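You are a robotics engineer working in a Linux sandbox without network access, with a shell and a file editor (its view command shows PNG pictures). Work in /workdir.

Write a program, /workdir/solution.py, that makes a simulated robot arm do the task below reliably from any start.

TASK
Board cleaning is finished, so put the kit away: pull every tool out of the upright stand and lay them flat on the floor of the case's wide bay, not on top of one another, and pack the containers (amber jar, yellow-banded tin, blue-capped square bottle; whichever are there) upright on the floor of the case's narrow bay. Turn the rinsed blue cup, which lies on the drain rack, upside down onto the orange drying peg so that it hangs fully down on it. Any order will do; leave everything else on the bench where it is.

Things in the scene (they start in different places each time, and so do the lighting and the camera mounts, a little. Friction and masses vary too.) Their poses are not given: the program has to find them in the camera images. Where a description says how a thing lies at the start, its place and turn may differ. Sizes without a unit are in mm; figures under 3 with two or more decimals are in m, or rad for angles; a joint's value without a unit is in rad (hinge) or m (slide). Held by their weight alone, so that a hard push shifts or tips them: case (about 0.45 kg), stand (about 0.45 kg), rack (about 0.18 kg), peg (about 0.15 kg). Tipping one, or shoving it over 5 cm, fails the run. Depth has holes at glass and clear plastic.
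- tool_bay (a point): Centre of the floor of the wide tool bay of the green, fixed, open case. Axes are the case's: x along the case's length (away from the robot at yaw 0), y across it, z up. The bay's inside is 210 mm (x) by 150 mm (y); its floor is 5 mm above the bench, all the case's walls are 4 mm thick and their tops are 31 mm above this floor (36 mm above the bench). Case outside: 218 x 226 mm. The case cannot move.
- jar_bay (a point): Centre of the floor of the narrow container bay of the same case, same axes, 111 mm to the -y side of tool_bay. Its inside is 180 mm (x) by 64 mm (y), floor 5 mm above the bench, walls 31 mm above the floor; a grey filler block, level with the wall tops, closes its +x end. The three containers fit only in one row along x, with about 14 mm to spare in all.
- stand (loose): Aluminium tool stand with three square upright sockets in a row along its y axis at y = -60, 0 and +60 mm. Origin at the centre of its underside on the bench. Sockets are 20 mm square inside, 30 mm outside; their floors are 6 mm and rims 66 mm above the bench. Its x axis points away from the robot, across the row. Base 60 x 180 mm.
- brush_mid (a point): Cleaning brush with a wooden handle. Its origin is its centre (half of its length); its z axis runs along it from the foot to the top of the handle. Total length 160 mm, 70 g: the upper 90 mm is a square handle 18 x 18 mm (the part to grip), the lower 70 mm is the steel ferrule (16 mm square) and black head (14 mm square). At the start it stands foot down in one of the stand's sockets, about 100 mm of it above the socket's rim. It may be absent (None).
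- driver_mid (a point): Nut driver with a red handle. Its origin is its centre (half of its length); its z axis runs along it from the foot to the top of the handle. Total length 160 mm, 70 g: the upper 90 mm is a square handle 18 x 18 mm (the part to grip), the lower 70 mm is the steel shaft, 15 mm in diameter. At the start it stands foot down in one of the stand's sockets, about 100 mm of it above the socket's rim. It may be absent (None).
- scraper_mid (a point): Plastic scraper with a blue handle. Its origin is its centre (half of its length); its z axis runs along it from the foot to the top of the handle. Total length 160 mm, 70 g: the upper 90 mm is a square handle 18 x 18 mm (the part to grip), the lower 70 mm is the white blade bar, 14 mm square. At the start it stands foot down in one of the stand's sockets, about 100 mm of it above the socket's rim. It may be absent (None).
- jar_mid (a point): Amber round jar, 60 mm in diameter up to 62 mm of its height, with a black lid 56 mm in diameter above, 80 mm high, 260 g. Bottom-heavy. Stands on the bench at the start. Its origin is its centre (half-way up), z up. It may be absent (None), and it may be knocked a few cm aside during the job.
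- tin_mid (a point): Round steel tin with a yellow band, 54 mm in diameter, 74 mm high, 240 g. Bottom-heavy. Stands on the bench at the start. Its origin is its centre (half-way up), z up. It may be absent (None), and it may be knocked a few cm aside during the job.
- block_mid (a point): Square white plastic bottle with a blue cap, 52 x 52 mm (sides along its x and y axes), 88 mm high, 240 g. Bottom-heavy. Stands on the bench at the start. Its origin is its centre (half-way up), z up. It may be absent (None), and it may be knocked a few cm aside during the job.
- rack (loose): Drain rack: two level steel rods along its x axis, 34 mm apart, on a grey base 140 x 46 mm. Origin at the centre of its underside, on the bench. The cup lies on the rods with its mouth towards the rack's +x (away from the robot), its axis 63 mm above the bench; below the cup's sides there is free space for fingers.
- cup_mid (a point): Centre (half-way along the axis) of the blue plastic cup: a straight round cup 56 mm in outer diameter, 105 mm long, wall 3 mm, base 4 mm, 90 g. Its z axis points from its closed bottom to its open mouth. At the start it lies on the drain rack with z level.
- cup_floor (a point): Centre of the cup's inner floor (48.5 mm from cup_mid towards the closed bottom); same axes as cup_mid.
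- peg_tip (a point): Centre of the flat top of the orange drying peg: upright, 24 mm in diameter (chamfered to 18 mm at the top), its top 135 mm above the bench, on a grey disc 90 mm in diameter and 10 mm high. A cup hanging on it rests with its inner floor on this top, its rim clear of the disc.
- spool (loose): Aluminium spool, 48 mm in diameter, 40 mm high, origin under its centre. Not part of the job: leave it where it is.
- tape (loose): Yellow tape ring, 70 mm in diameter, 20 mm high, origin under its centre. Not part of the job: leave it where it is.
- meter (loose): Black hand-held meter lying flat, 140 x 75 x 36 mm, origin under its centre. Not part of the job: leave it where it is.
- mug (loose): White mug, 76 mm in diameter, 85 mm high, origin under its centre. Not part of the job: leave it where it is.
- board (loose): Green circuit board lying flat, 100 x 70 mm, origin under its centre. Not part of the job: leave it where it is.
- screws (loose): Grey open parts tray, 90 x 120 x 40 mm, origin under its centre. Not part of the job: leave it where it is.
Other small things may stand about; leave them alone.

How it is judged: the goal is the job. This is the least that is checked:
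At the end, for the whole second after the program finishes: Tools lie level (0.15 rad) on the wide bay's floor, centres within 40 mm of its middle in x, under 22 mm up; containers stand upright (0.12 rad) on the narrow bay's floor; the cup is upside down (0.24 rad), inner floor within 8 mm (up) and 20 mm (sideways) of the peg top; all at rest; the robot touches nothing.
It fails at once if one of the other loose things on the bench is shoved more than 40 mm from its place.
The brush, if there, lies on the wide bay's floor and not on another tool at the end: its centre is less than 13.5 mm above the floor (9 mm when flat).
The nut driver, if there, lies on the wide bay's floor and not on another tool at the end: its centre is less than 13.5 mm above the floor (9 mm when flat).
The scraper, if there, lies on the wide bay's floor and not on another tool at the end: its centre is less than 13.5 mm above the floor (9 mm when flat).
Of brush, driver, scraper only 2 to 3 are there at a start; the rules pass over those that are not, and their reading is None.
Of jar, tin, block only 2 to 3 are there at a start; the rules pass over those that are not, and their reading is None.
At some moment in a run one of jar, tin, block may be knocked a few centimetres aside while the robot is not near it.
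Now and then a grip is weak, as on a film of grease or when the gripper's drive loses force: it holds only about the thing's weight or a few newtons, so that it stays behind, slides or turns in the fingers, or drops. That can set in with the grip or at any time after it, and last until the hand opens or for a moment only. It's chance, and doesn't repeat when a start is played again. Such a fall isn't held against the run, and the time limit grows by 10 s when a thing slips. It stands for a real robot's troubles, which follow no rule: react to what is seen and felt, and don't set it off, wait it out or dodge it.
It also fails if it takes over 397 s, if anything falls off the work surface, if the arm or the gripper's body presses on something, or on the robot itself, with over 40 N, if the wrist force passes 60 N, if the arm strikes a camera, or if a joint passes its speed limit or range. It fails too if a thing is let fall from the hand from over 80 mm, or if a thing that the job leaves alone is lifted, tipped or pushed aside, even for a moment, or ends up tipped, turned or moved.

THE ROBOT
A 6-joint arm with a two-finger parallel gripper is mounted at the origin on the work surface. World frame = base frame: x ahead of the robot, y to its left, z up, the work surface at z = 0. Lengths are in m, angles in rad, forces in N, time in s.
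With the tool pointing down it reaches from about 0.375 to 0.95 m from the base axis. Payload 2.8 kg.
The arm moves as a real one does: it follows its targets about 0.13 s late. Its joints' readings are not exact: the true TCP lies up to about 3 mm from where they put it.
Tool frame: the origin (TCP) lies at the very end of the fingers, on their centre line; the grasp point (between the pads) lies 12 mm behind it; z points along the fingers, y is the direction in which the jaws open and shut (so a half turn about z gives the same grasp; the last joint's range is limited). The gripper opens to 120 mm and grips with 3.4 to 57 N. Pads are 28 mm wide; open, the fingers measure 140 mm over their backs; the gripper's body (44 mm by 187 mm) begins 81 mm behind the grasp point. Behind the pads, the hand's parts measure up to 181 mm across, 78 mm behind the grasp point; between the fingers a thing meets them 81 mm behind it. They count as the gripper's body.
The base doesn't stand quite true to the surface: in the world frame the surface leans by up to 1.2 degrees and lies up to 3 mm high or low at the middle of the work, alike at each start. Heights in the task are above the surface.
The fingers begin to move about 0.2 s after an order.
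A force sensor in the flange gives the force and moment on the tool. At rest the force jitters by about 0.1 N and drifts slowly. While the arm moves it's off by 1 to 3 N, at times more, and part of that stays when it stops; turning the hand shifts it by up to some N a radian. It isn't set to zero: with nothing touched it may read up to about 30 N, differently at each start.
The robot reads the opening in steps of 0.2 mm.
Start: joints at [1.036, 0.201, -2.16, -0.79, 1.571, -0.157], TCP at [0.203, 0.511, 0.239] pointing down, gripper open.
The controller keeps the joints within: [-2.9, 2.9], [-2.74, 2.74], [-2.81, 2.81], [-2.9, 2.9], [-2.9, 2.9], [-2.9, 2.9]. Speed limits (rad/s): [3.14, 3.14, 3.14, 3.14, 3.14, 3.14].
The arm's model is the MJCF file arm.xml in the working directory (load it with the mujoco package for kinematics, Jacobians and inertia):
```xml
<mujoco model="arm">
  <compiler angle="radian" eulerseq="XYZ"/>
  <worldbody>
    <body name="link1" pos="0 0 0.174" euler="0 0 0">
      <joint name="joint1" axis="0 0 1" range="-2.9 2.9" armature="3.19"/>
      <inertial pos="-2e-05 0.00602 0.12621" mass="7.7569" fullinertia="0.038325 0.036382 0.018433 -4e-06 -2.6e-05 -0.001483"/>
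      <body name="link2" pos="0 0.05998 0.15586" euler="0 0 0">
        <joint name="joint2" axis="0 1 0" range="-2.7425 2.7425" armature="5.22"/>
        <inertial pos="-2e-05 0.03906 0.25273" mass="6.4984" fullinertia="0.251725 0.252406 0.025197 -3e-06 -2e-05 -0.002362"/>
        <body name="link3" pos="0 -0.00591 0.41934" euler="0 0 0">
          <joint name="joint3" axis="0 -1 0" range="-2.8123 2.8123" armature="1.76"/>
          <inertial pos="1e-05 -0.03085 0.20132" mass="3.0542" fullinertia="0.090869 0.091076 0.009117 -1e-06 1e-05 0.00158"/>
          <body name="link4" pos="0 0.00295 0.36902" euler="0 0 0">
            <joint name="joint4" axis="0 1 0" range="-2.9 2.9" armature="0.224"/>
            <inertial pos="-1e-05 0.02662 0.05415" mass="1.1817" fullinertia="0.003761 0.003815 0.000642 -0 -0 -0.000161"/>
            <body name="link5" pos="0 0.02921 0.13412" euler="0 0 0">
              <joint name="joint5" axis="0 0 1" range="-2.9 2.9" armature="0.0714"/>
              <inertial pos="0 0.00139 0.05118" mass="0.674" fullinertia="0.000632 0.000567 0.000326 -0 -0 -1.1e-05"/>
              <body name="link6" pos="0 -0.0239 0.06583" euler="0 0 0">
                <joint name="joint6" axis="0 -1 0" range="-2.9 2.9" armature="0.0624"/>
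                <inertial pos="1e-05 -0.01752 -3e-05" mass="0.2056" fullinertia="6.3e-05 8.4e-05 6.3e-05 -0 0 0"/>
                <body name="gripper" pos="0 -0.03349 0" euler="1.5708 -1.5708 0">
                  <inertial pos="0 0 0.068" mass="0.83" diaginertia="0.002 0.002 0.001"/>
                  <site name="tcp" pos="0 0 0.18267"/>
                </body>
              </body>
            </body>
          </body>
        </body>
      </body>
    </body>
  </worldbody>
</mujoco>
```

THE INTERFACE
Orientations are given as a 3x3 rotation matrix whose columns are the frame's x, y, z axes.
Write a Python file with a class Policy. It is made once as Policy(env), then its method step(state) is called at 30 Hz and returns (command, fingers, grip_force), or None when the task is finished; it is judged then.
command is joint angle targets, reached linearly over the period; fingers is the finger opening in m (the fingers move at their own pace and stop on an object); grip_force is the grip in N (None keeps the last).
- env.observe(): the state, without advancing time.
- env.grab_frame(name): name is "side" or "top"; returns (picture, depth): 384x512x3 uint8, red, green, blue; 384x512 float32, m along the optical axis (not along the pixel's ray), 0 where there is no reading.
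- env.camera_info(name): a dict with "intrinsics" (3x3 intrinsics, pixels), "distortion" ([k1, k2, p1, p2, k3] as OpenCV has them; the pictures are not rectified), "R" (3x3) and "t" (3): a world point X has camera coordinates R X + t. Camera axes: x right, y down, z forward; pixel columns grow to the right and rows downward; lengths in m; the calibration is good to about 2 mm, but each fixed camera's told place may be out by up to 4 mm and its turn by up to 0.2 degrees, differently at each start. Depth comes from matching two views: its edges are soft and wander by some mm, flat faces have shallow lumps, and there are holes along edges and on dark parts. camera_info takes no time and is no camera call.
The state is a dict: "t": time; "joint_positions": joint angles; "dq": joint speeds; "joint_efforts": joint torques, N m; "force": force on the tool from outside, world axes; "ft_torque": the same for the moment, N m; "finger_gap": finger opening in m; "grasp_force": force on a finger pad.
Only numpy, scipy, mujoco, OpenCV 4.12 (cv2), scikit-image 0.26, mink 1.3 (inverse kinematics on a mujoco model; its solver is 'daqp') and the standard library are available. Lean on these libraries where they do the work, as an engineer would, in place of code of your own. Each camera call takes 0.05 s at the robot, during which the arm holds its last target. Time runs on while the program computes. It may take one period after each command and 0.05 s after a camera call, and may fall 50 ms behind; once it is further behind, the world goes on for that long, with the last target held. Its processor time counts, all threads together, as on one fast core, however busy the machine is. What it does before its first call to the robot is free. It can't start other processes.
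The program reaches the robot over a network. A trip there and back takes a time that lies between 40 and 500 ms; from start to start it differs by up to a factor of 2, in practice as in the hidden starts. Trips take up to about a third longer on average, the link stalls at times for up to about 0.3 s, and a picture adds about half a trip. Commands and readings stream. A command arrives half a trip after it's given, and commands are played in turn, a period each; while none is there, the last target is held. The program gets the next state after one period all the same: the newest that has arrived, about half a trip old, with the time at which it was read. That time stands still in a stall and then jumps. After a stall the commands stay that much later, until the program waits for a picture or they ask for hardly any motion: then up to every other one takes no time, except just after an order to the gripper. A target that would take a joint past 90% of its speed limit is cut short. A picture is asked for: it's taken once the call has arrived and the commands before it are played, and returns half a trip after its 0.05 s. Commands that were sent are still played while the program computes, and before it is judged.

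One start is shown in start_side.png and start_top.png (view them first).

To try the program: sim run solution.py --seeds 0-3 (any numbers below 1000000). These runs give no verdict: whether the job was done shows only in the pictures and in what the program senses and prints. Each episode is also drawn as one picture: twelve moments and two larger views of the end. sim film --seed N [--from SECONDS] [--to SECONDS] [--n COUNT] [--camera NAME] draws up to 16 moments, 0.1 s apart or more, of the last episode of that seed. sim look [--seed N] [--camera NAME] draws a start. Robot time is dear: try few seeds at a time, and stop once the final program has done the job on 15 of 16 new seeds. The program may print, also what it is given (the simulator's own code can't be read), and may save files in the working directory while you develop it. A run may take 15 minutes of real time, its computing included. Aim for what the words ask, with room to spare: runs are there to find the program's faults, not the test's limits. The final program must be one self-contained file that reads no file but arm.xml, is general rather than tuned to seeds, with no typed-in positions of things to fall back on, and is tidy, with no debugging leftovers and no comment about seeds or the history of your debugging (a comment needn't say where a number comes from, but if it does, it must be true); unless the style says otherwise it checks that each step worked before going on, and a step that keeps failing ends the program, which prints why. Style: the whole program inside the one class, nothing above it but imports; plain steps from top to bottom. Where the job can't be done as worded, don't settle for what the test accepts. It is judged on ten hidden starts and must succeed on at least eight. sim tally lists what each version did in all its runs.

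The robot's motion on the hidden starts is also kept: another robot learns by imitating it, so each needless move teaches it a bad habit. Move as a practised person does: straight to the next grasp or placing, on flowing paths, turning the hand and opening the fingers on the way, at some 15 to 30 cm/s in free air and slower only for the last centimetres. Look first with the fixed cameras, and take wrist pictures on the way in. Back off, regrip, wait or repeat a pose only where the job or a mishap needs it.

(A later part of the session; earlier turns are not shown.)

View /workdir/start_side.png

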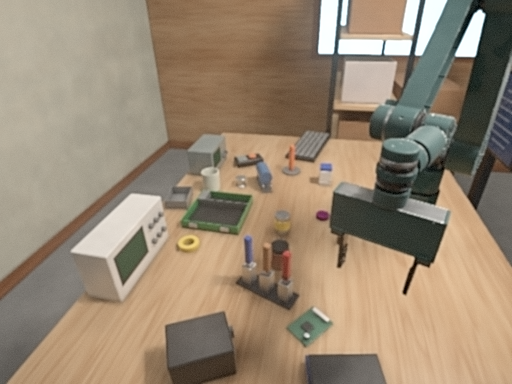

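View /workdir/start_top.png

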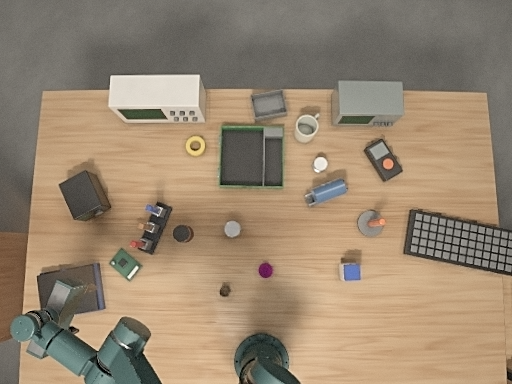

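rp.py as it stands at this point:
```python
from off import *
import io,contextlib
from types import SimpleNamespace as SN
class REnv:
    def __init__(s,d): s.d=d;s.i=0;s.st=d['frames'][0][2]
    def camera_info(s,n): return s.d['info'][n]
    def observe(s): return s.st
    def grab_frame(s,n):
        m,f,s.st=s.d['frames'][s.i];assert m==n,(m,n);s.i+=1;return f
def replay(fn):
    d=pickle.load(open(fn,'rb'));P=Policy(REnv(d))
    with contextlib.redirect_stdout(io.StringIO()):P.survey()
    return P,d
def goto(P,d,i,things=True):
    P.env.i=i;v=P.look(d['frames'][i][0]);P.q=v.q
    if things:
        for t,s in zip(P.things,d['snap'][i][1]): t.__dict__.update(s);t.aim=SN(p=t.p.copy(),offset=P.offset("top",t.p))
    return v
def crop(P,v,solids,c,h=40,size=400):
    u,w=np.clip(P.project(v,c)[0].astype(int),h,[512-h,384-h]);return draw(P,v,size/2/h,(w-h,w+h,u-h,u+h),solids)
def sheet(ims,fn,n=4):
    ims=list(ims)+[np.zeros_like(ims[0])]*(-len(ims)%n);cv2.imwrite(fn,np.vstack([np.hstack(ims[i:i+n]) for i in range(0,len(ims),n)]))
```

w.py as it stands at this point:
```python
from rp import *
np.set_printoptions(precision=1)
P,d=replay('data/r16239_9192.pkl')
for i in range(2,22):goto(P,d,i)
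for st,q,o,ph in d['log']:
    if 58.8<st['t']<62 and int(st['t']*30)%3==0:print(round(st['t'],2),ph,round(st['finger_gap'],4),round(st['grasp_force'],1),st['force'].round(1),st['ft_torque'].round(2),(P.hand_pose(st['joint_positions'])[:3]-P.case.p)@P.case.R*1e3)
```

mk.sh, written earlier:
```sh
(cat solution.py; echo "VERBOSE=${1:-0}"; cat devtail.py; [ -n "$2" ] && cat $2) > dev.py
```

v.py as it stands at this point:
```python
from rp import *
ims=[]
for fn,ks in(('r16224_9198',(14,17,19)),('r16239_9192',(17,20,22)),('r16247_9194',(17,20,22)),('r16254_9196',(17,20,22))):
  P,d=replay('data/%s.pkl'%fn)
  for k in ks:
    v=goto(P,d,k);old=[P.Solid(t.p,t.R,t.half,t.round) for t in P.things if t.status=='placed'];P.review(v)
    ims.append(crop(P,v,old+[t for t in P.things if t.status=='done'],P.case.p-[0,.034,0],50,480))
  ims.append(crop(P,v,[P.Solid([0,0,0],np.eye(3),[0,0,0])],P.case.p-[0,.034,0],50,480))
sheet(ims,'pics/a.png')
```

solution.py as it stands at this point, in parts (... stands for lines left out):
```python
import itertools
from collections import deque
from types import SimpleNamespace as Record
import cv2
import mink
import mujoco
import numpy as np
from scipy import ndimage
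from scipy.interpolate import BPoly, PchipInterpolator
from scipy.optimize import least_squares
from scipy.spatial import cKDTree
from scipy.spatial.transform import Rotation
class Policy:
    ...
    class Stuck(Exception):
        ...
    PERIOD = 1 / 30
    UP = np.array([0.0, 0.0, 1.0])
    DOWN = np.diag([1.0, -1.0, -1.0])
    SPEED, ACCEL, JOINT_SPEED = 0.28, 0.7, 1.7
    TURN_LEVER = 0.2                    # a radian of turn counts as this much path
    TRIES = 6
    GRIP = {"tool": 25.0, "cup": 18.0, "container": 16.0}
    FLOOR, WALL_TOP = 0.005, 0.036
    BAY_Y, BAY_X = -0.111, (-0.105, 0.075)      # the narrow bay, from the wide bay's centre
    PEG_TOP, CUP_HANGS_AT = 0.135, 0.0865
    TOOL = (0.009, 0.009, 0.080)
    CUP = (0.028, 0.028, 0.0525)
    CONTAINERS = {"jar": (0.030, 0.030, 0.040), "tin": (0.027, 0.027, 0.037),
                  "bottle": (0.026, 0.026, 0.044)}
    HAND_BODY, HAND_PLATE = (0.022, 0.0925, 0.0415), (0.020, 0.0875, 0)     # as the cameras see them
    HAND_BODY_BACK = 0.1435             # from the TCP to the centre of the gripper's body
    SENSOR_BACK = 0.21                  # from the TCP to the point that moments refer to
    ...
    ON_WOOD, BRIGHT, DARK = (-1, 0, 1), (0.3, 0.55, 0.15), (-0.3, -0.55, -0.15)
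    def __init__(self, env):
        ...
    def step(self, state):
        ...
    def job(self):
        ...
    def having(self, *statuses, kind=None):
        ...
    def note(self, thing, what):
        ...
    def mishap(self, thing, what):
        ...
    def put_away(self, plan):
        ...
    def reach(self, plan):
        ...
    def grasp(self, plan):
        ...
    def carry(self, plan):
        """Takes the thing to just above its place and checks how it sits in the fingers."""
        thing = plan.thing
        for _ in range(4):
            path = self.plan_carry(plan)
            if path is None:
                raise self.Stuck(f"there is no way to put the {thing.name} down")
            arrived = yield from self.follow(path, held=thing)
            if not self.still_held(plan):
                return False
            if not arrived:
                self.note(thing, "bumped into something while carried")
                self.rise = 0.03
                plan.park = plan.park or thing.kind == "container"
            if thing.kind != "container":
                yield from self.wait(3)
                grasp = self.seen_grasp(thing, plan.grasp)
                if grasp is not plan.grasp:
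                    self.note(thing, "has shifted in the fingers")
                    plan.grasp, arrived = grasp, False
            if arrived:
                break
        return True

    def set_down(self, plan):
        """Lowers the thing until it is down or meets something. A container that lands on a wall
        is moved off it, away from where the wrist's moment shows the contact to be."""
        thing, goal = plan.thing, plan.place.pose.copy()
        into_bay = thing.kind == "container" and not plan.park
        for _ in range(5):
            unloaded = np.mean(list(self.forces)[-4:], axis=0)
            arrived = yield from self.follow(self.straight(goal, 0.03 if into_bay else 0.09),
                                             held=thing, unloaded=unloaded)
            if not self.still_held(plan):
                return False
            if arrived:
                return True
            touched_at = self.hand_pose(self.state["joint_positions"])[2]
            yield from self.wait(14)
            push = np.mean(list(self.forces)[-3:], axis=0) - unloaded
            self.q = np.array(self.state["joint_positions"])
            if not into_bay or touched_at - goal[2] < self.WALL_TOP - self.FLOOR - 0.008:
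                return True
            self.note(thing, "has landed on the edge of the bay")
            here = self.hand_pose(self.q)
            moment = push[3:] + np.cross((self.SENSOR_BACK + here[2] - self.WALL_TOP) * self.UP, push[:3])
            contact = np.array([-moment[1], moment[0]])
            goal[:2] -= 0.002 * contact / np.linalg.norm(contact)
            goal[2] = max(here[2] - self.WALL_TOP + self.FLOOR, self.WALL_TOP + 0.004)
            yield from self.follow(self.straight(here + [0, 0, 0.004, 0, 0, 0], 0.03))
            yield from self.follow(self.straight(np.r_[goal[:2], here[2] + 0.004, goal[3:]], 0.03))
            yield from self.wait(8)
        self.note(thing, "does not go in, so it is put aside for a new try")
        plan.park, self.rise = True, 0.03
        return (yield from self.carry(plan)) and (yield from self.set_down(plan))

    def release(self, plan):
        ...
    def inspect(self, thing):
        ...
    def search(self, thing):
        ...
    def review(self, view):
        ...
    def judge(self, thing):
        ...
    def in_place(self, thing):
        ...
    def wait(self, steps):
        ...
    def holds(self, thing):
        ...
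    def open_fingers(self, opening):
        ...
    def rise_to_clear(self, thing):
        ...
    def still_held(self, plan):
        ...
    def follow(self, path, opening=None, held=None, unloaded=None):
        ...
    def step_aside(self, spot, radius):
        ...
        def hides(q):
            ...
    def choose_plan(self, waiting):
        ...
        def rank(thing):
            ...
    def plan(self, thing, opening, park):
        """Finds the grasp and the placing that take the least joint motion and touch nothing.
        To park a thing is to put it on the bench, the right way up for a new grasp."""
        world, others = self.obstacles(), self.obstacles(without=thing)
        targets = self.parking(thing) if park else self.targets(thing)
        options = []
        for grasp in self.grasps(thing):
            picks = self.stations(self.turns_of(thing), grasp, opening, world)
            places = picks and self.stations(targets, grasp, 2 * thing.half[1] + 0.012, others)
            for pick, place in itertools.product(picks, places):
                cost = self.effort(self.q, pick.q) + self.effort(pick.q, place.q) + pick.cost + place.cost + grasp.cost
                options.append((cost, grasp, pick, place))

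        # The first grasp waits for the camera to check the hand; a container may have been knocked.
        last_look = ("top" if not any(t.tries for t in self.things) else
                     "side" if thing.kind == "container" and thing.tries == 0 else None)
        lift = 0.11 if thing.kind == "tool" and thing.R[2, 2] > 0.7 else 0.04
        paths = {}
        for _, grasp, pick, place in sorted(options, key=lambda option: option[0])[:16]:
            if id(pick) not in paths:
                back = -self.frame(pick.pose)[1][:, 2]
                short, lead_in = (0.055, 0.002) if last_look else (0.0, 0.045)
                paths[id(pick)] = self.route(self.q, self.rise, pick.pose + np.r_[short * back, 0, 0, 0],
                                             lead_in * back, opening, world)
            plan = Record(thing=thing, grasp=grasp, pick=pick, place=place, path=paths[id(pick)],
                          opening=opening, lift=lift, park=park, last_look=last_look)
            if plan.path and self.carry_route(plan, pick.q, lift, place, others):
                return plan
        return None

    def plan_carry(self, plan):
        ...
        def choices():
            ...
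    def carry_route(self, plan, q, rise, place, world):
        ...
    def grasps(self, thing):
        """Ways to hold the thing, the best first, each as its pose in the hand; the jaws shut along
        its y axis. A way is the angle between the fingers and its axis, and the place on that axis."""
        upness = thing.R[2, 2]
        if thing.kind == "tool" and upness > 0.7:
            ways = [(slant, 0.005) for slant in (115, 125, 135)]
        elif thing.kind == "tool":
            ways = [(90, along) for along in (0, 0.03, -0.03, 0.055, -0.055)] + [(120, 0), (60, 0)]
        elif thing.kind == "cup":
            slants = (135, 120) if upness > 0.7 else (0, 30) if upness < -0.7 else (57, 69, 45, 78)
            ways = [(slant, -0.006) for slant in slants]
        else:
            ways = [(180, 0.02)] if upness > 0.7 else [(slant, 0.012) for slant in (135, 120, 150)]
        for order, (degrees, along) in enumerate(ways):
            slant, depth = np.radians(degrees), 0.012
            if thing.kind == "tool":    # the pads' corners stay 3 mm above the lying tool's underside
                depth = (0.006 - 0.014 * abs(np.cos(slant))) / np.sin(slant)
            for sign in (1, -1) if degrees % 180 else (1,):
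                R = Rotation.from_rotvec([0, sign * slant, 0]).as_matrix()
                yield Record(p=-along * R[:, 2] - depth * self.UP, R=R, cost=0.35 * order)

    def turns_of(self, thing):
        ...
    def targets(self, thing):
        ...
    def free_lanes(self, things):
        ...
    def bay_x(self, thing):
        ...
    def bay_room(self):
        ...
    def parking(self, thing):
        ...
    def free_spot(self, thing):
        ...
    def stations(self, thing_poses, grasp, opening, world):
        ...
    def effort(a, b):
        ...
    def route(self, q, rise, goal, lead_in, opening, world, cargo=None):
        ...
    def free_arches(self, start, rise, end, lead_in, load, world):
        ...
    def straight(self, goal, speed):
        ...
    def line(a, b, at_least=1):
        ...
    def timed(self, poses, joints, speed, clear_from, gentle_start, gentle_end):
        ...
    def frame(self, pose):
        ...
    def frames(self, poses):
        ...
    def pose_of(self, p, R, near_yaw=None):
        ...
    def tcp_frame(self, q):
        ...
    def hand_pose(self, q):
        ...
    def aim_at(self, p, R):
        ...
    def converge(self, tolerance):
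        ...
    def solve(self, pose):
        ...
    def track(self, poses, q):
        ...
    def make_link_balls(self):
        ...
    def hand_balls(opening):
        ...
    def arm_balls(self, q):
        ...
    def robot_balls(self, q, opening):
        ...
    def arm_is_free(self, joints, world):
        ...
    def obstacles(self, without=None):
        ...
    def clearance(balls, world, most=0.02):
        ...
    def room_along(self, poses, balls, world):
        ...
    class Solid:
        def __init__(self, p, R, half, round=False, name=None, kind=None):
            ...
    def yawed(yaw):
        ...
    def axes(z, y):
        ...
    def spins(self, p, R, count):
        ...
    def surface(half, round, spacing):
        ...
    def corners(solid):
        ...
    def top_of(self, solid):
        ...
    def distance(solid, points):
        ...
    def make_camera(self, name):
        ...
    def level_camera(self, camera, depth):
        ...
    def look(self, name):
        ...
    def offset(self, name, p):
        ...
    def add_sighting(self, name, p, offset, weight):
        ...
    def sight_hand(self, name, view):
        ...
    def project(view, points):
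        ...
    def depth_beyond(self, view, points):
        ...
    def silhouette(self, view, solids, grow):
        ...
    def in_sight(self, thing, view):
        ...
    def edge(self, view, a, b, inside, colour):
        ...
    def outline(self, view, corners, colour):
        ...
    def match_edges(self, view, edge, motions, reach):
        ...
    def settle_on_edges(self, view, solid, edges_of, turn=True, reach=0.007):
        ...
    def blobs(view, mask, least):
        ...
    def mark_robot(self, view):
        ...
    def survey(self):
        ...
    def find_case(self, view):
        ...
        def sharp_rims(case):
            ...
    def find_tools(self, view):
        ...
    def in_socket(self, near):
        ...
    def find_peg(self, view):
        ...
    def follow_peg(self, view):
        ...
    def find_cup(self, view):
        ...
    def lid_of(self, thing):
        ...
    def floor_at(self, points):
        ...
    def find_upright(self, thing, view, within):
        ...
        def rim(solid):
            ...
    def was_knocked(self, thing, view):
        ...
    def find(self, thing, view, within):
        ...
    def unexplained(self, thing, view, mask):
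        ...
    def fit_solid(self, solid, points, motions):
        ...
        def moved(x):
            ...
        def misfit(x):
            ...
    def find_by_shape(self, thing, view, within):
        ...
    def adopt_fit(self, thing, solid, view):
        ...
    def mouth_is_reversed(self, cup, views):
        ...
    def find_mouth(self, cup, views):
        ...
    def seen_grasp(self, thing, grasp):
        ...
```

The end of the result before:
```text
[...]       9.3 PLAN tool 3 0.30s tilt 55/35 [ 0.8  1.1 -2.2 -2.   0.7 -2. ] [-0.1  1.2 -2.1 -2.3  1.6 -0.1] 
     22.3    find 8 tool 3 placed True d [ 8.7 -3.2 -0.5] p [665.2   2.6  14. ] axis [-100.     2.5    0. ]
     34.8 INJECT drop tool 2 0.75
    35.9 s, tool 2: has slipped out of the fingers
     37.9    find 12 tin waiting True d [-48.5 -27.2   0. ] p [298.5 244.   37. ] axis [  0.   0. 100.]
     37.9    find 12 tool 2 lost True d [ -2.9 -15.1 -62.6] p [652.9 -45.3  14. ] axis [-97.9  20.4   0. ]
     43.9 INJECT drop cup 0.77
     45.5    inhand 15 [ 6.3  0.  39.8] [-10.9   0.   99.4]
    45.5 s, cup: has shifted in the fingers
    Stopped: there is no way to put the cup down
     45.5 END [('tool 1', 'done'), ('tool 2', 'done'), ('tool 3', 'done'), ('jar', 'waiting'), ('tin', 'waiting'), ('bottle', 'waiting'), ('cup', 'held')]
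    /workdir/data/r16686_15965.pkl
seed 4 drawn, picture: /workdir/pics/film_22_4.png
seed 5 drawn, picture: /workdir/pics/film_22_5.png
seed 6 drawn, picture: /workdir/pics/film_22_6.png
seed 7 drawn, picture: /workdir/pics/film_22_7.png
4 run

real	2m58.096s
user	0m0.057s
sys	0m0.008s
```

```bash
cd /workdir; export OMP_NUM_THREADS=1; cat > w.py <<'E'
from rp import *
np.set_printoptions(precision=2)
ims=[]
for fn,k in(('r16737_15967',19),('r16757_15970',18)):
    P,d=replay('data/%s.pkl'%fn)
    for i in range(2,k+1):v=goto(P,d,i);c=P.things[-1]; (i==k-2) and ims.append(crop(P,v,P.things+P.fixtures,c.p,60,500))
    w,o=P.obstacles(),P.obstacles(c);print(c.p,c.R[:,2],P.peg.p)
    for op in(.088,.07):
      for g in P.grasps(c):
        r=[]
        for p,R in P.turns_of(c):
            R=R@g.R.T;p=p-R@g.p
            if R[2,2]>-.15:continue
            pose=P.pose_of(p,R);q=P.solve(pose);r.append((round(np.degrees(np.linalg.norm(pose[3:5]))),P.room_along(pose[None],P.hand_balls(op),w)*1e3,q,q is not None and P.arm_is_free(q[None],w)))
        print(op,r,len(P.stations(P.targets(c),g,.068,o)))
for fn,k in(('r16649_15966',10),('r16686_15965',14)):
    P,d=replay('data/%s.pkl'%fn)
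    for i in range(2,k+2):v=goto(P,d,i);c=P.things[-1];(i>=k) and ims.append(crop(P,v,P.things+P.fixtures,c.p,45,500))
    p,R=P.frame(P.hand_pose(P.q));g=SN(p=R.T@(c.p-p),R=R.T@c.R);P.env.i=k;g2=P.seen_grasp(c,g);print(g.p,g2.p,g2.R)
    o=P.obstacles(c);pl=SN(thing=c,grasp=g2,park=False);S=P.stations(P.targets(c),g2,.068,o);print(len(S))
    for s in S[:12]:print(P.effort(P.q,s.q),P.carry_route(pl,P.q,0,s,o) is not None)
    print(P.arm_is_free(P.q[None],o))
sheet(ims,'pics/a.png',3)
E
python w.py
```

View /workdir/pics/a.png

```text
[ 0.63 -0.25  0.03] [ 0.29 -0.96 -0.  ] [ 0.39 -0.25  0.07]
0.088 [(33, array([-2.34]), array([-0.35,  1.1 , -1.92, -1.81,  1.11,  0.84]), np.True_)] 9
0.088 [(33, array([-2.34]), array([-0.35,  1.1 , -1.92, -1.81,  1.11, -2.3 ]), np.True_)] 7
0.088 [(21, array([-3.35]), array([-0.4 ,  0.99, -1.93, -1.58,  1.29,  0.84]), np.True_)] 8
0.088 [(21, array([-3.35]), array([-0.4 ,  0.99, -1.93, -1.58,  1.29, -2.3 ]), np.True_)] 4
0.088 [(45, array([-2.93]), array([-0.3 ,  1.24, -1.86, -2.03,  0.94,  0.81]), np.True_)] 9
0.088 [(45, array([-2.93]), array([-0.3 ,  1.24, -1.86, -2.03,  0.94, -2.33]), np.True_)] 7
0.088 [(12, array([-2.73]), array([-0.44,  0.93, -1.91, -1.39,  1.41,  0.82]), np.True_)] 8
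0.088 [(12, array([-2.73]), array([-0.44,  0.93, -1.91, -1.39,  1.41, -2.32]), np.True_)] 3
0.07 [(33, array([-2.88]), array([-0.35,  1.1 , -1.92, -1.81,  1.11,  0.84]), np.True_)] 9
0.07 [(33, array([-2.88]), array([-0.35,  1.1 , -1.92, -1.81,  1.11, -2.3 ]), np.True_)] 7
0.07 [(21, array([-2.86]), array([-0.4 ,  0.99, -1.93, -1.58,  1.29,  0.84]), np.True_)] 8
0.07 [(21, array([-2.86]), array([-0.4 ,  0.99, -1.93, -1.58,  1.29, -2.3 ]), np.True_)] 4
0.07 [(45, array([-3.54]), array([-0.3 ,  1.24, -1.86, -2.03,  0.94,  0.81]), np.True_)] 9
0.07 [(45, array([-3.54]), array([-0.3 ,  1.24, -1.86, -2.03,  0.94, -2.33]), np.True_)] 7
0.07 [(12, array([-2.73]), array([-0.44,  0.93, -1.91, -1.39,  1.41,  0.82]), np.True_)] 8
0.07 [(12, array([-2.73]), array([-0.44,  0.93, -1.91, -1.39,  1.41, -2.32]), np.True_)] 3
[ 0.56 -0.22  0.03] [-0.7   0.71  0.  ] [ 0.41 -0.27  0.07]
0.088 [(33, array([-2.92]), None, False)] 9
0.088 [(33, array([-2.92]), array([-0.57,  0.84, -1.6 , -0.29,  1.68,  0.2 ]), np.True_)] 7
0.088 [(21, array([-2.21]), None, False)] 8
0.088 [(21, array([-2.21]), array([-0.55,  0.78, -1.79, -0.64,  1.65,  0.23]), np.True_)] 4
0.088 [(45, array([-3.56]), None, False)] 10
0.088 [(45, array([-3.56]), array([-0.58,  0.93, -1.36,  0.05,  1.71,  0.16]), np.True_)] 8
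0.088 [(12, array([-1.82]), None, False)] 6
0.088 [(12, array([-1.82]), array([-0.54,  0.77, -1.92, -0.91,  1.61,  0.25]), np.True_)] 1
0.07 [(33, array([-2.12]), None, False)] 9
0.07 [(33, array([-2.12]), array([-0.57,  0.84, -1.6 , -0.29,  1.68,  0.2 ]), np.True_)] 7
0.07 [(21, array([-2.99]), None, False)] 8
0.07 [(21, array([-2.99]), array([-0.55,  0.78, -1.79, -0.64,  1.65,  0.23]), np.True_)] 4
0.07 [(45, array([-3.18]), None, False)] 10
0.07 [(45, array([-3.18]), array([-0.58,  0.93, -1.36,  0.05,  1.71,  0.16]), np.True_)] 8
0.07 [(12, array([-3.03]), None, False)] 6
0.07 [(12, array([-3.03]), array([-0.54,  0.77, -1.92, -0.91,  1.61,  0.25]), np.True_)] 1
[ 0.01  0.   -0.01] [ 0.04  0.   -0.01] [[ 0.63  0.    0.78]
 [ 0.    1.   -0.  ]
 [-0.78  0.    0.63]]
11
1.5374246231022504 False
1.9449585417477542 False
2.1326032662279863 False
2.175765057391387 False
2.2014569208052017 False
2.37954216674167 False
2.866289060184656 False
3.194692214896481 False
1.281853490828314 False
0.4034818925324469 False
0.8524914512908496 False
True
[ 0.01 -0.   -0.01] [ 0.04 -0.    0.01] [[ 0.57 -0.    0.82]
 [ 0.    1.    0.  ]
 [-0.82 -0.    0.57]]
10
3.077113252372561 False
3.155565496910258 False
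3.0022208338364305 False
2.6088438426461886 False
2.0103370987253917 False
1.020654037423223 False
0.34346332454780915 False
3.134732230431593 False
2.830749748584616 False
2.8993355173855084 False
True
```

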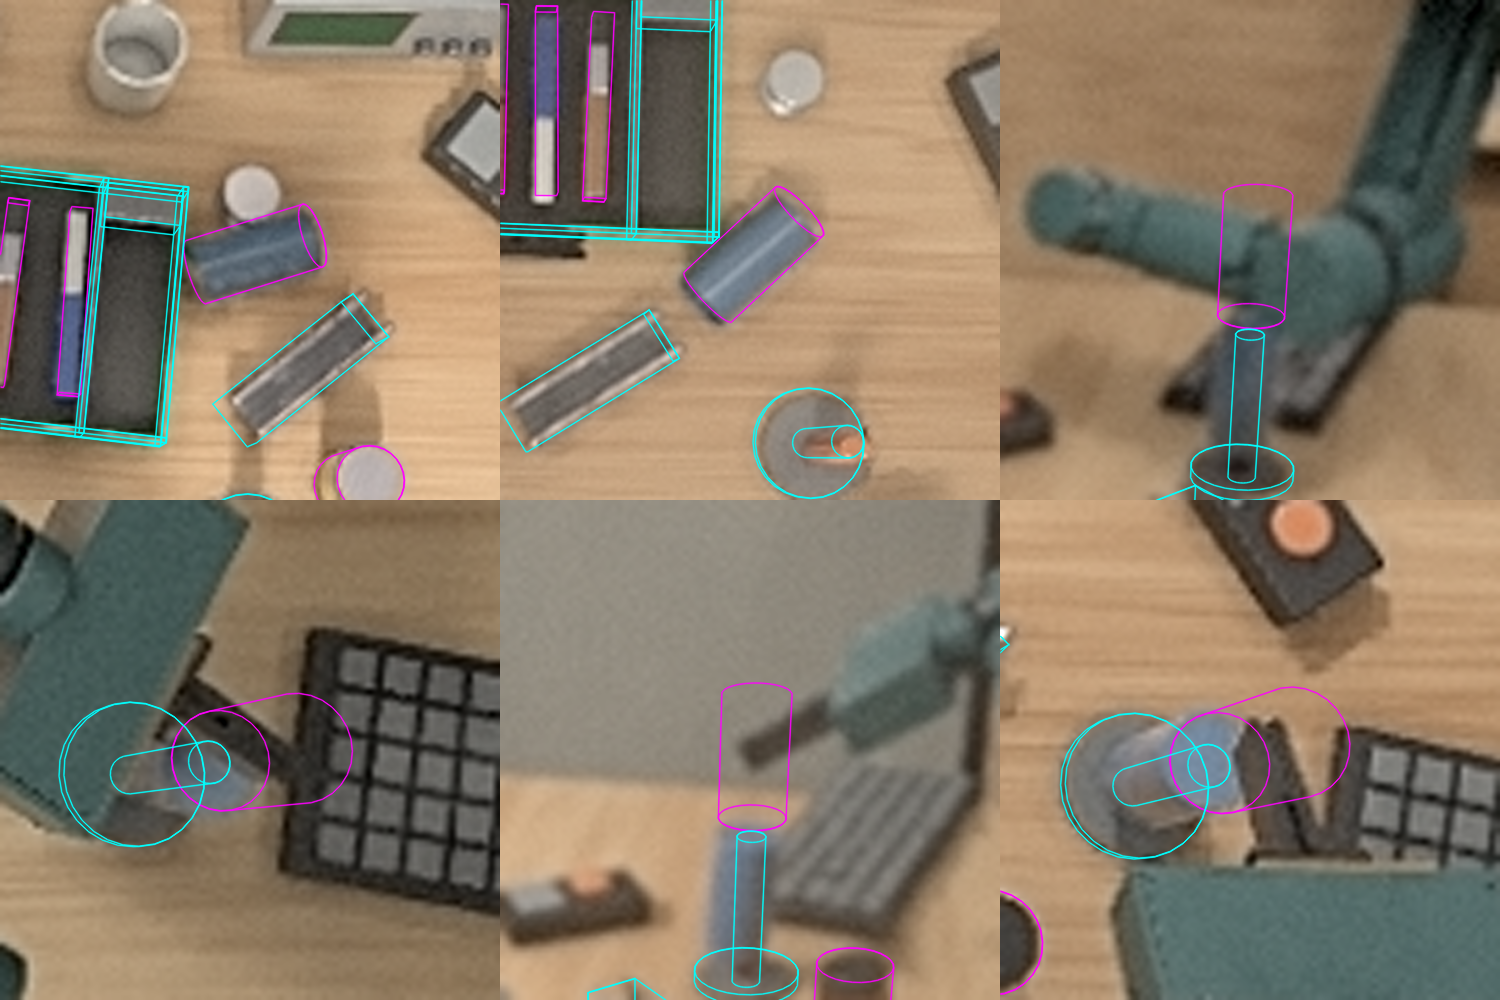

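```bash
cd /workdir; export OMP_NUM_THREADS=1; python - <<'E'
exec(open('ed.py').read())
rep('''                if grasp is not plan.grasp:
                    self.note(thing, "has shifted in the fingers")
                    plan.grasp, arrived = grasp, False
''','''                if not self.still_held(plan):
                    return False
                if grasp is not plan.grasp:
                    self.note(thing, "has shifted in the fingers")
                    expected = self.corners(thing)[:, 2].min()
                    plan.grasp, arrived = grasp, False
                    self.still_held(plan)
                    self.rise = max(self.rise, expected - self.corners(thing)[:, 2].min())
''')
rep("            ways = [(slant, -0.006) for slant in slants]","            ways = [(slant, along) for along in (-0.006, -0.025, 0.02, -0.04, 0.036) for slant in slants]")
rep('''        for grasp in self.grasps(thing):
            picks''','''        for grasp in self.grasps(thing):
            if options and grasp.cost > options[0][1].cost + 1.1:
                break
            picks''')
save()
E
cat > w.py <<'E'
from rp import *
for fn,k in(('r16737_15967',19),('r16757_15970',18)):
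    P,d=replay('data/%s.pkl'%fn)
    for i in range(2,k+1):v=goto(P,d,i)
    c=P.things[-1];P.rise=.04
    for op in (.088,.07):
      a=time.time();p=P.plan(c,op,False);print(p and (p.grasp.p@p.grasp.R,p.pick.pose),time.time()-a)
for fn,k in(('r16649_15966',10),('r16686_15965',14)):
    P,d=replay('data/%s.pkl'%fn)
    for i in range(2,k+2):v=goto(P,d,i);c=P.things[-1]
    p,R=P.frame(P.hand_pose(P.q));g=SN(p=R.T@(c.p-p),R=R.T@c.R);P.env.i=k;g2=P.seen_grasp(c,g)
    P.rise=.04;pl=SN(thing=c,grasp=g2,park=False);r=P.plan_carry(pl);print(r and len(r.joints),pl.park)
E
python w.py; sed -i "s/^PDROP.*/PDROP={'tool':.3,'cup':1,'container':.6}/" f1.py; sh mk.sh 0 f1.py; time sim run dev.py --seeds 4-7
```

```text
None 0.05514121055603027
(array([0.0101, 0.    , 0.0185]), array([ 0.6256, -0.2344,  0.0179, -0.551 , -0.1676, -1.2756])) 0.2997772693634033
(array([-0.0101,  0.    ,  0.0335]), array([ 0.5827, -0.2488,  0.0179,  0.4104,  0.4041, -0.7932])) 0.25236082077026367
(array([-0.0101,  0.    ,  0.0185]), array([ 0.5722, -0.2381,  0.0179,  0.4104,  0.4041, -0.7932])) 0.22966313362121582
52 False
48 False
seed 4: ran (64.86 s, 1.72 s of it while the program computed)
  peaks (forces smoothed over 0.04 s; joint_speed as a share of its limit): {'wrist_N': 12.05, 'joint_speed': 0.5}
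  printed:
    Found: tool 1, tool 2, tool 3, tin, bottle, cup
     37.3 INJECT drop cup 0.63
    38.8 s, cup: has slipped out of the fingers
     40.8    find 13 cup lost True d [  -3.2   -7.  -139. ] p [ 379.6 -252.5   84.7] axis [ -1.6  -2.9 -99.9]
     56.9    find 19 tin placed True d [ 1.4 -0.6 -0. ] p [ 602.2 -151.8   42. ] axis [  0.   0. 100.]
     59.8 INJECT drop bottle 0.66
    61.0 s, bottle: has slipped out of the fingers
     63.3    find 20 bottle lost True d [ -16.2  -84.6 -100.2] p [ 496.8 -219.8   41.5] axis [-28.3 -86.2 -42.1]
    Stopped: there is no free grasp for the bottle
     63.3 END [('tool 1', 'done'), ('tool 2', 'done'), ('tool 3', 'done'), ('tin', 'done'), ('bottle', 'waiting'), ('cup', 'done')]
    /workdir/data/r16937_22029.pkl
seed 5: ran (91.28 s, 1.88 s of it while the program computed)
  peaks (forces smoothed over 0.04 s; joint_speed as a share of its limit): {'wrist_N': 4.46, 'joint_speed': 0.54}
  printed:
    Found: tool 1, tool 2, tin, bottle, cup
      6.9 INJECT drop tool 2 0.19
    8.1 s, tool 2: has slipped out of the fingers
     10.2    find 4 tool 2 lost True d [  -0.7    5.  -120.5] p [550.1 286.6  86. ] axis [  0.   0. 100.]
     10.2 PLAN tool 2 0.28s tilt 55/35 [ 0.   1.2 -2.2 -2.4  2.4  2.3] [-0.2  1.3 -2.3 -2.6  1.7 -0.1] 
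    15.4 s, tool 2: has slipped out of the fingers
     17.4    find 6 tool 2 lost True d [ -0.3  -0.  -96.7] p [550.1 286.6  86. ] axis [  0.   0. 100.]
     17.4 PLAN tool 2 0.34s tilt 55/35 [ 0.   1.2 -2.2 -2.4  2.4  2.3] [-0.2  1.3 -2.3 -2.6  1.7 -0.1] 
     42.9 INJECT drop cup 0.77
     44.5    inhand 15 [ 6.8  0.  35.7] [-23.1   0.   97.3]
    44.5 s, cup: has slipped out of the fingers
     46.7    find 16 cup lost True d [  -0.7   -1.6 -125.7] p [ 421.1 -398.9   84.3] axis [  9.6   4.  -99.5]
     64.5    find 22 tin placed True d [-0.6  0.2 -0. ] p [ 573.8 -164.9   42. ] axis [  0.   0. 100.]
     65.9 INJECT drop bottle 0.32
    67.1 s, bottle: has slipped out of the fingers
     68.8    find 23 bottle lost True d [ 106.5   12.9 -126.1] p [577.3  82.6  26. ] axis [92.2 38.6 -0. ]
     68.8 PLAN bottle 0.20s tilt 30/60 [ 0.1  0.8 -1.7 -0.4  1.4 -0.3] [-0.3  0.8 -2.1 -0.8  2.6 -2.1] PARK
     78.8    find 26 bottle lost True d [-2.6  2.7 -1. ] p [577.5 122.8  44. ] axis [  0.   0. 100.]
     78.8 PLAN bottle 0.08s tilt 0/0 [ 0.1  0.7 -2.1 -1.2  1.6 -1.5] [-0.5  0.6 -2.3 -1.3  1.6 -0.4] 
     89.8    find 29 bottle placed True d [-0.6  2.1 -0. ] p [ 505.8 -159.4   49. ] axis [  0.   0. 100.]
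    Everything is put away.
     89.8 END [('tool 1', 'done'), ('tool 2', 'done'), ('tin', 'done'), ('bottle', 'done'), ('cup', 'done')]
    /workdir/data/r17013_22027.pkl
seed 6: ran (91.92 s, 3.55 s of it while the program computed)
  peaks (forces smoothed over 0.04 s; joint_speed as a share of its limit): {'wrist_N': 19.11, 'joint_speed': 0.54}
  printed:
    Found: tool 1, tool 2, tool 3, jar, tin, bottle, cup
     23.1    find 8 jar waiting True d [12.4 58.   0. ] p [419.4 312.5  40. ] axis [  0.   0. 100.]
     38.8 INJECT drop cup 0.50
    40.1 s, cup: has slipped out of the fingers
     42.2    find 13 cup lost True d [-117.   158.3 -192.1] p [306.6 -70.8  28. ] axis [78.9 61.4  0. ]
     44.1    find 14 cup lost True d [-3.2  3.5  0. ] p [303.5 -67.2  28. ] axis [84.4 53.6  0. ]
     62.2    find 20 tin placed True d [-0.3 -1.2  0. ] p [ 725.9 -164.9   42. ] axis [  0.   0. 100.]
     74.3    find 23 bottle placed True d [-0.7  1.2  0. ] p [ 670.1 -160.9   49. ] axis [  0.   0. 100.]
     77.5 INJECT drop jar 0.81
    78.8 s, jar: has slipped out of the fingers
     80.6    find 24 jar lost False d [0. 0. 0.] p [ 612.8 -160.    86.2] axis [ -0.3   1.1 100. ]
     83.0    find 25 tin done True d [-1.4  9.3  0. ] p [ 725.  -155.3   42. ] axis [  0.   0. 100.]
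     83.0    find 25 bottle done True d [2.7 9.6 0. ] p [ 673.1 -151.4   49. ] axis [  0.   0. 100.]
     83.0    find 25 jar lost True d [  1.5  -1.3 -20.8] p [ 614.2 -161.3   65.5] axis [  3.  -94.3 -33.2]
     83.7    find 26 jar lost True d [-2.7  4.4  1.4] p [ 611.7 -156.9   66.9] axis [-10.6 -95.1 -29. ]
    85.0 s, bottle: is not well placed
     85.0    find 27 jar lost True d [ 2.3 -4.3 -2.6] p [ 613.9 -161.2   64.3] axis [-2.2 92.3 38.5]
     85.6    find 28 jar lost True d [-3.1  6.2  3. ] p [ 611.  -155.    67.3] axis [-10.1 -94.6 -30.9]
     86.2    find 29 jar lost True d [ -0.9 -17.1 -12.3] p [ 609.6 -172.    55. ] axis [-14.8 -82.8 -54. ]
     86.8    find 30 jar lost True d [ 3.  10.6  9.7] p [ 612.8 -161.5   64.7] axis [  2.2 -94.4 -33. ]
     87.4    find 31 jar lost True d [-0.   7.2  2.3] p [ 613.  -154.2   67. ] axis [ -9.7 -93.5 -34. ]
     88.1    find 32 jar lost True d [  0.3 -17.5 -12. ] p [ 612.7 -171.8   55. ] axis [ 1.5 83.4 55.1]
     88.7    find 33 bottle done True d [-28.7 -11.2  17. ] p [ 643.7 -161.7   66. ] axis [92.5 37.9  1.5]
    88.7 s, bottle: is not well placed
     88.7    find 33 jar lost True d [  2.8  47.7 -20. ] p [ 617.  -124.1   35. ] axis [86.5 50.1  0. ]
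     89.4    find 34 bottle waiting True d [ 28.6  10.8 -17. ] p [ 672.6 -151.7   49. ] axis [  0.   0. 100.]
     89.4    find 34 jar lost True d [ -3.8 -33.2  31.8] p [ 612.2 -157.2   66.8] axis [ -2.1 -95.5 -29.5]
     90.0    find 35 jar lost True d [ 0.8  0.8 -0.1] p [ 613.  -156.4   66.7] axis [  0.5 -94.7 -32. ]
    Stopped: there is no free grasp for the jar, cup
     90.0 END [('tool 1', 'done'), ('tool 2', 'done'), ('tool 3', 'done'), ('jar', 'waiting'), ('tin', 'done'), ('bottle', 'done'), ('cup', 'waiting')]
    /workdir/data/r16998_22030.pkl
seed 7: ran (95.64 s, 2.58 s of it while the program computed)
  peaks (forces smoothed over 0.04 s; joint_speed as a share of its limit): {'wrist_N': 3.93, 'joint_speed': 0.54}
  printed:
    Found: tool 1, tool 2, tool 3, jar, tin, bottle, cup
     26.9 INJECT drop tool 2 0.46
    27.9 s, tool 2: has slipped out of the fingers
     29.8    find 10 tool 2 lost True d [ -27.6   36.5 -150. ] p [582.5 114.4   9. ] axis [-97.8  20.7   0. ]
     29.8 PLAN tool 2 0.15s tilt 0/0 [ 0.1  0.8 -2.1 -1.3  1.6  0.3] [-0.2  0.9 -1.9 -1.2  1.6 -0.2] 
     37.5    find 13 tin waiting True d [-48.  -28.3   0. ] p [298.6 243.3  37. ] axis [  0.   0. 100.]
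     42.9 INJECT drop cup 0.57
    44.0 s, cup: has slipped out of the fingers
     46.0    find 15 cup lost True d [  -5.2  -20.3 -143.6] p [ 473.7 -395.4   84.5] axis [ 12.9  -5.3 -99. ]
     54.9 INJECT drop bottle 0.71
    56.1 s, bottle: has slipped out of the fingers
     58.4    find 19 bottle lost True d [-87.5   0.4 -63.8] p [ 602.2 -143.2   31. ] axis [-99.7   7.6   0. ]
     58.4 PLAN bottle 0.14s tilt 30/60 [-0.4  1.1 -2.2 -2.2  1.7 -0.3] [ 0.1  1.  -2.4 -1.7  0.5 -1.4] PARK
    62.0 s, bottle: is not between the fingers (gap 72 mm)
     64.1    find 21 bottle lost True d [1.7 0.1 0. ] p [ 603.9 -143.2   31. ] axis [-99.4  10.8   0. ]
     64.1 PLAN bottle 0.16s tilt 30/60 [-0.4  1.1 -2.2 -2.2  1.7 -0.3] [ 0.1  1.  -2.4 -1.7  0.5 -1.4] PARK
    67.2 s, bottle: is not between the fingers (gap 73 mm)
     69.2    find 23 bottle lost True d [-0.8  0.   0. ] p [ 603.1 -143.1   31. ] axis [-99.2  12.9   0. ]
     69.2 PLAN bottle 0.16s tilt 30/60 [-0.4  1.1 -2.2 -2.3  1.7 -0.3] [ 0.1  1.  -2.4 -1.7  0.5 -1.4] PARK
    72.1 s, bottle: is not between the fingers (gap 73 mm)
     74.1    find 25 bottle lost True d [-0.9  0.7  0. ] p [ 602.2 -142.4   31. ] axis [-99.9   5.3   0. ]
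     74.1 PLAN bottle 0.14s tilt 30/60 [-0.4  1.1 -2.2 -2.2  1.8 -0.3] [ 0.1  1.  -2.4 -1.7  0.5 -1.4] PARK
    76.9 s, bottle: is not between the fingers (gap 72 mm)
     79.1    find 27 bottle lost True d [ 0.1 -0.7  0. ] p [ 602.3 -143.1   31. ] axis [-99.6   8.7   0. ]
     79.1 PLAN bottle 0.16s tilt 30/60 [-0.4  1.1 -2.2 -2.2  1.7 -0.3] [ 0.1  1.  -2.4 -1.7  0.5 -1.4] PARK
    82.2 s, bottle: is not between the fingers (gap 72 mm)
     84.3    find 29 bottle lost True d [1.5 1.7 0. ] p [ 603.8 -141.5   31. ] axis [-98.7  16.2   0. ]
     91.2 INJECT drop tin 0.29
    92.3 s, tin: has slipped out of the fingers
     94.1    find 32 tin lost True d [ -64.5   56.9 -103.2] p [400.  138.3  37. ] axis [  0.   0. 100.]
     94.1 PLAN bottle 0.13s tilt 30/60 [-0.4  1.1 -2.2 -2.3  1.7 -0.3] [ 0.1  1.  -2.4 -1.7  0.5 -1.4] PARK
    Stopped: the bottle is not in its place after 6 tries
     94.1 END [('tool 1', 'done'), ('tool 2', 'done'), ('tool 3', 'done'), ('jar', 'waiting'), ('tin', 'waiting'), ('bottle', 'waiting'), ('cup', 'done')]
    /workdir/data/r16989_22031.pkl
seed 4 drawn, picture: /workdir/pics/film_26_4.png
seed 5 drawn, picture: /workdir/pics/film_26_5.png
seed 6 drawn, picture: /workdir/pics/film_26_6.png
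seed 7 drawn, picture: /workdir/pics/film_26_7.png
4 run

real	3m20.951s
user	0m0.046s
sys	0m0.021s
```

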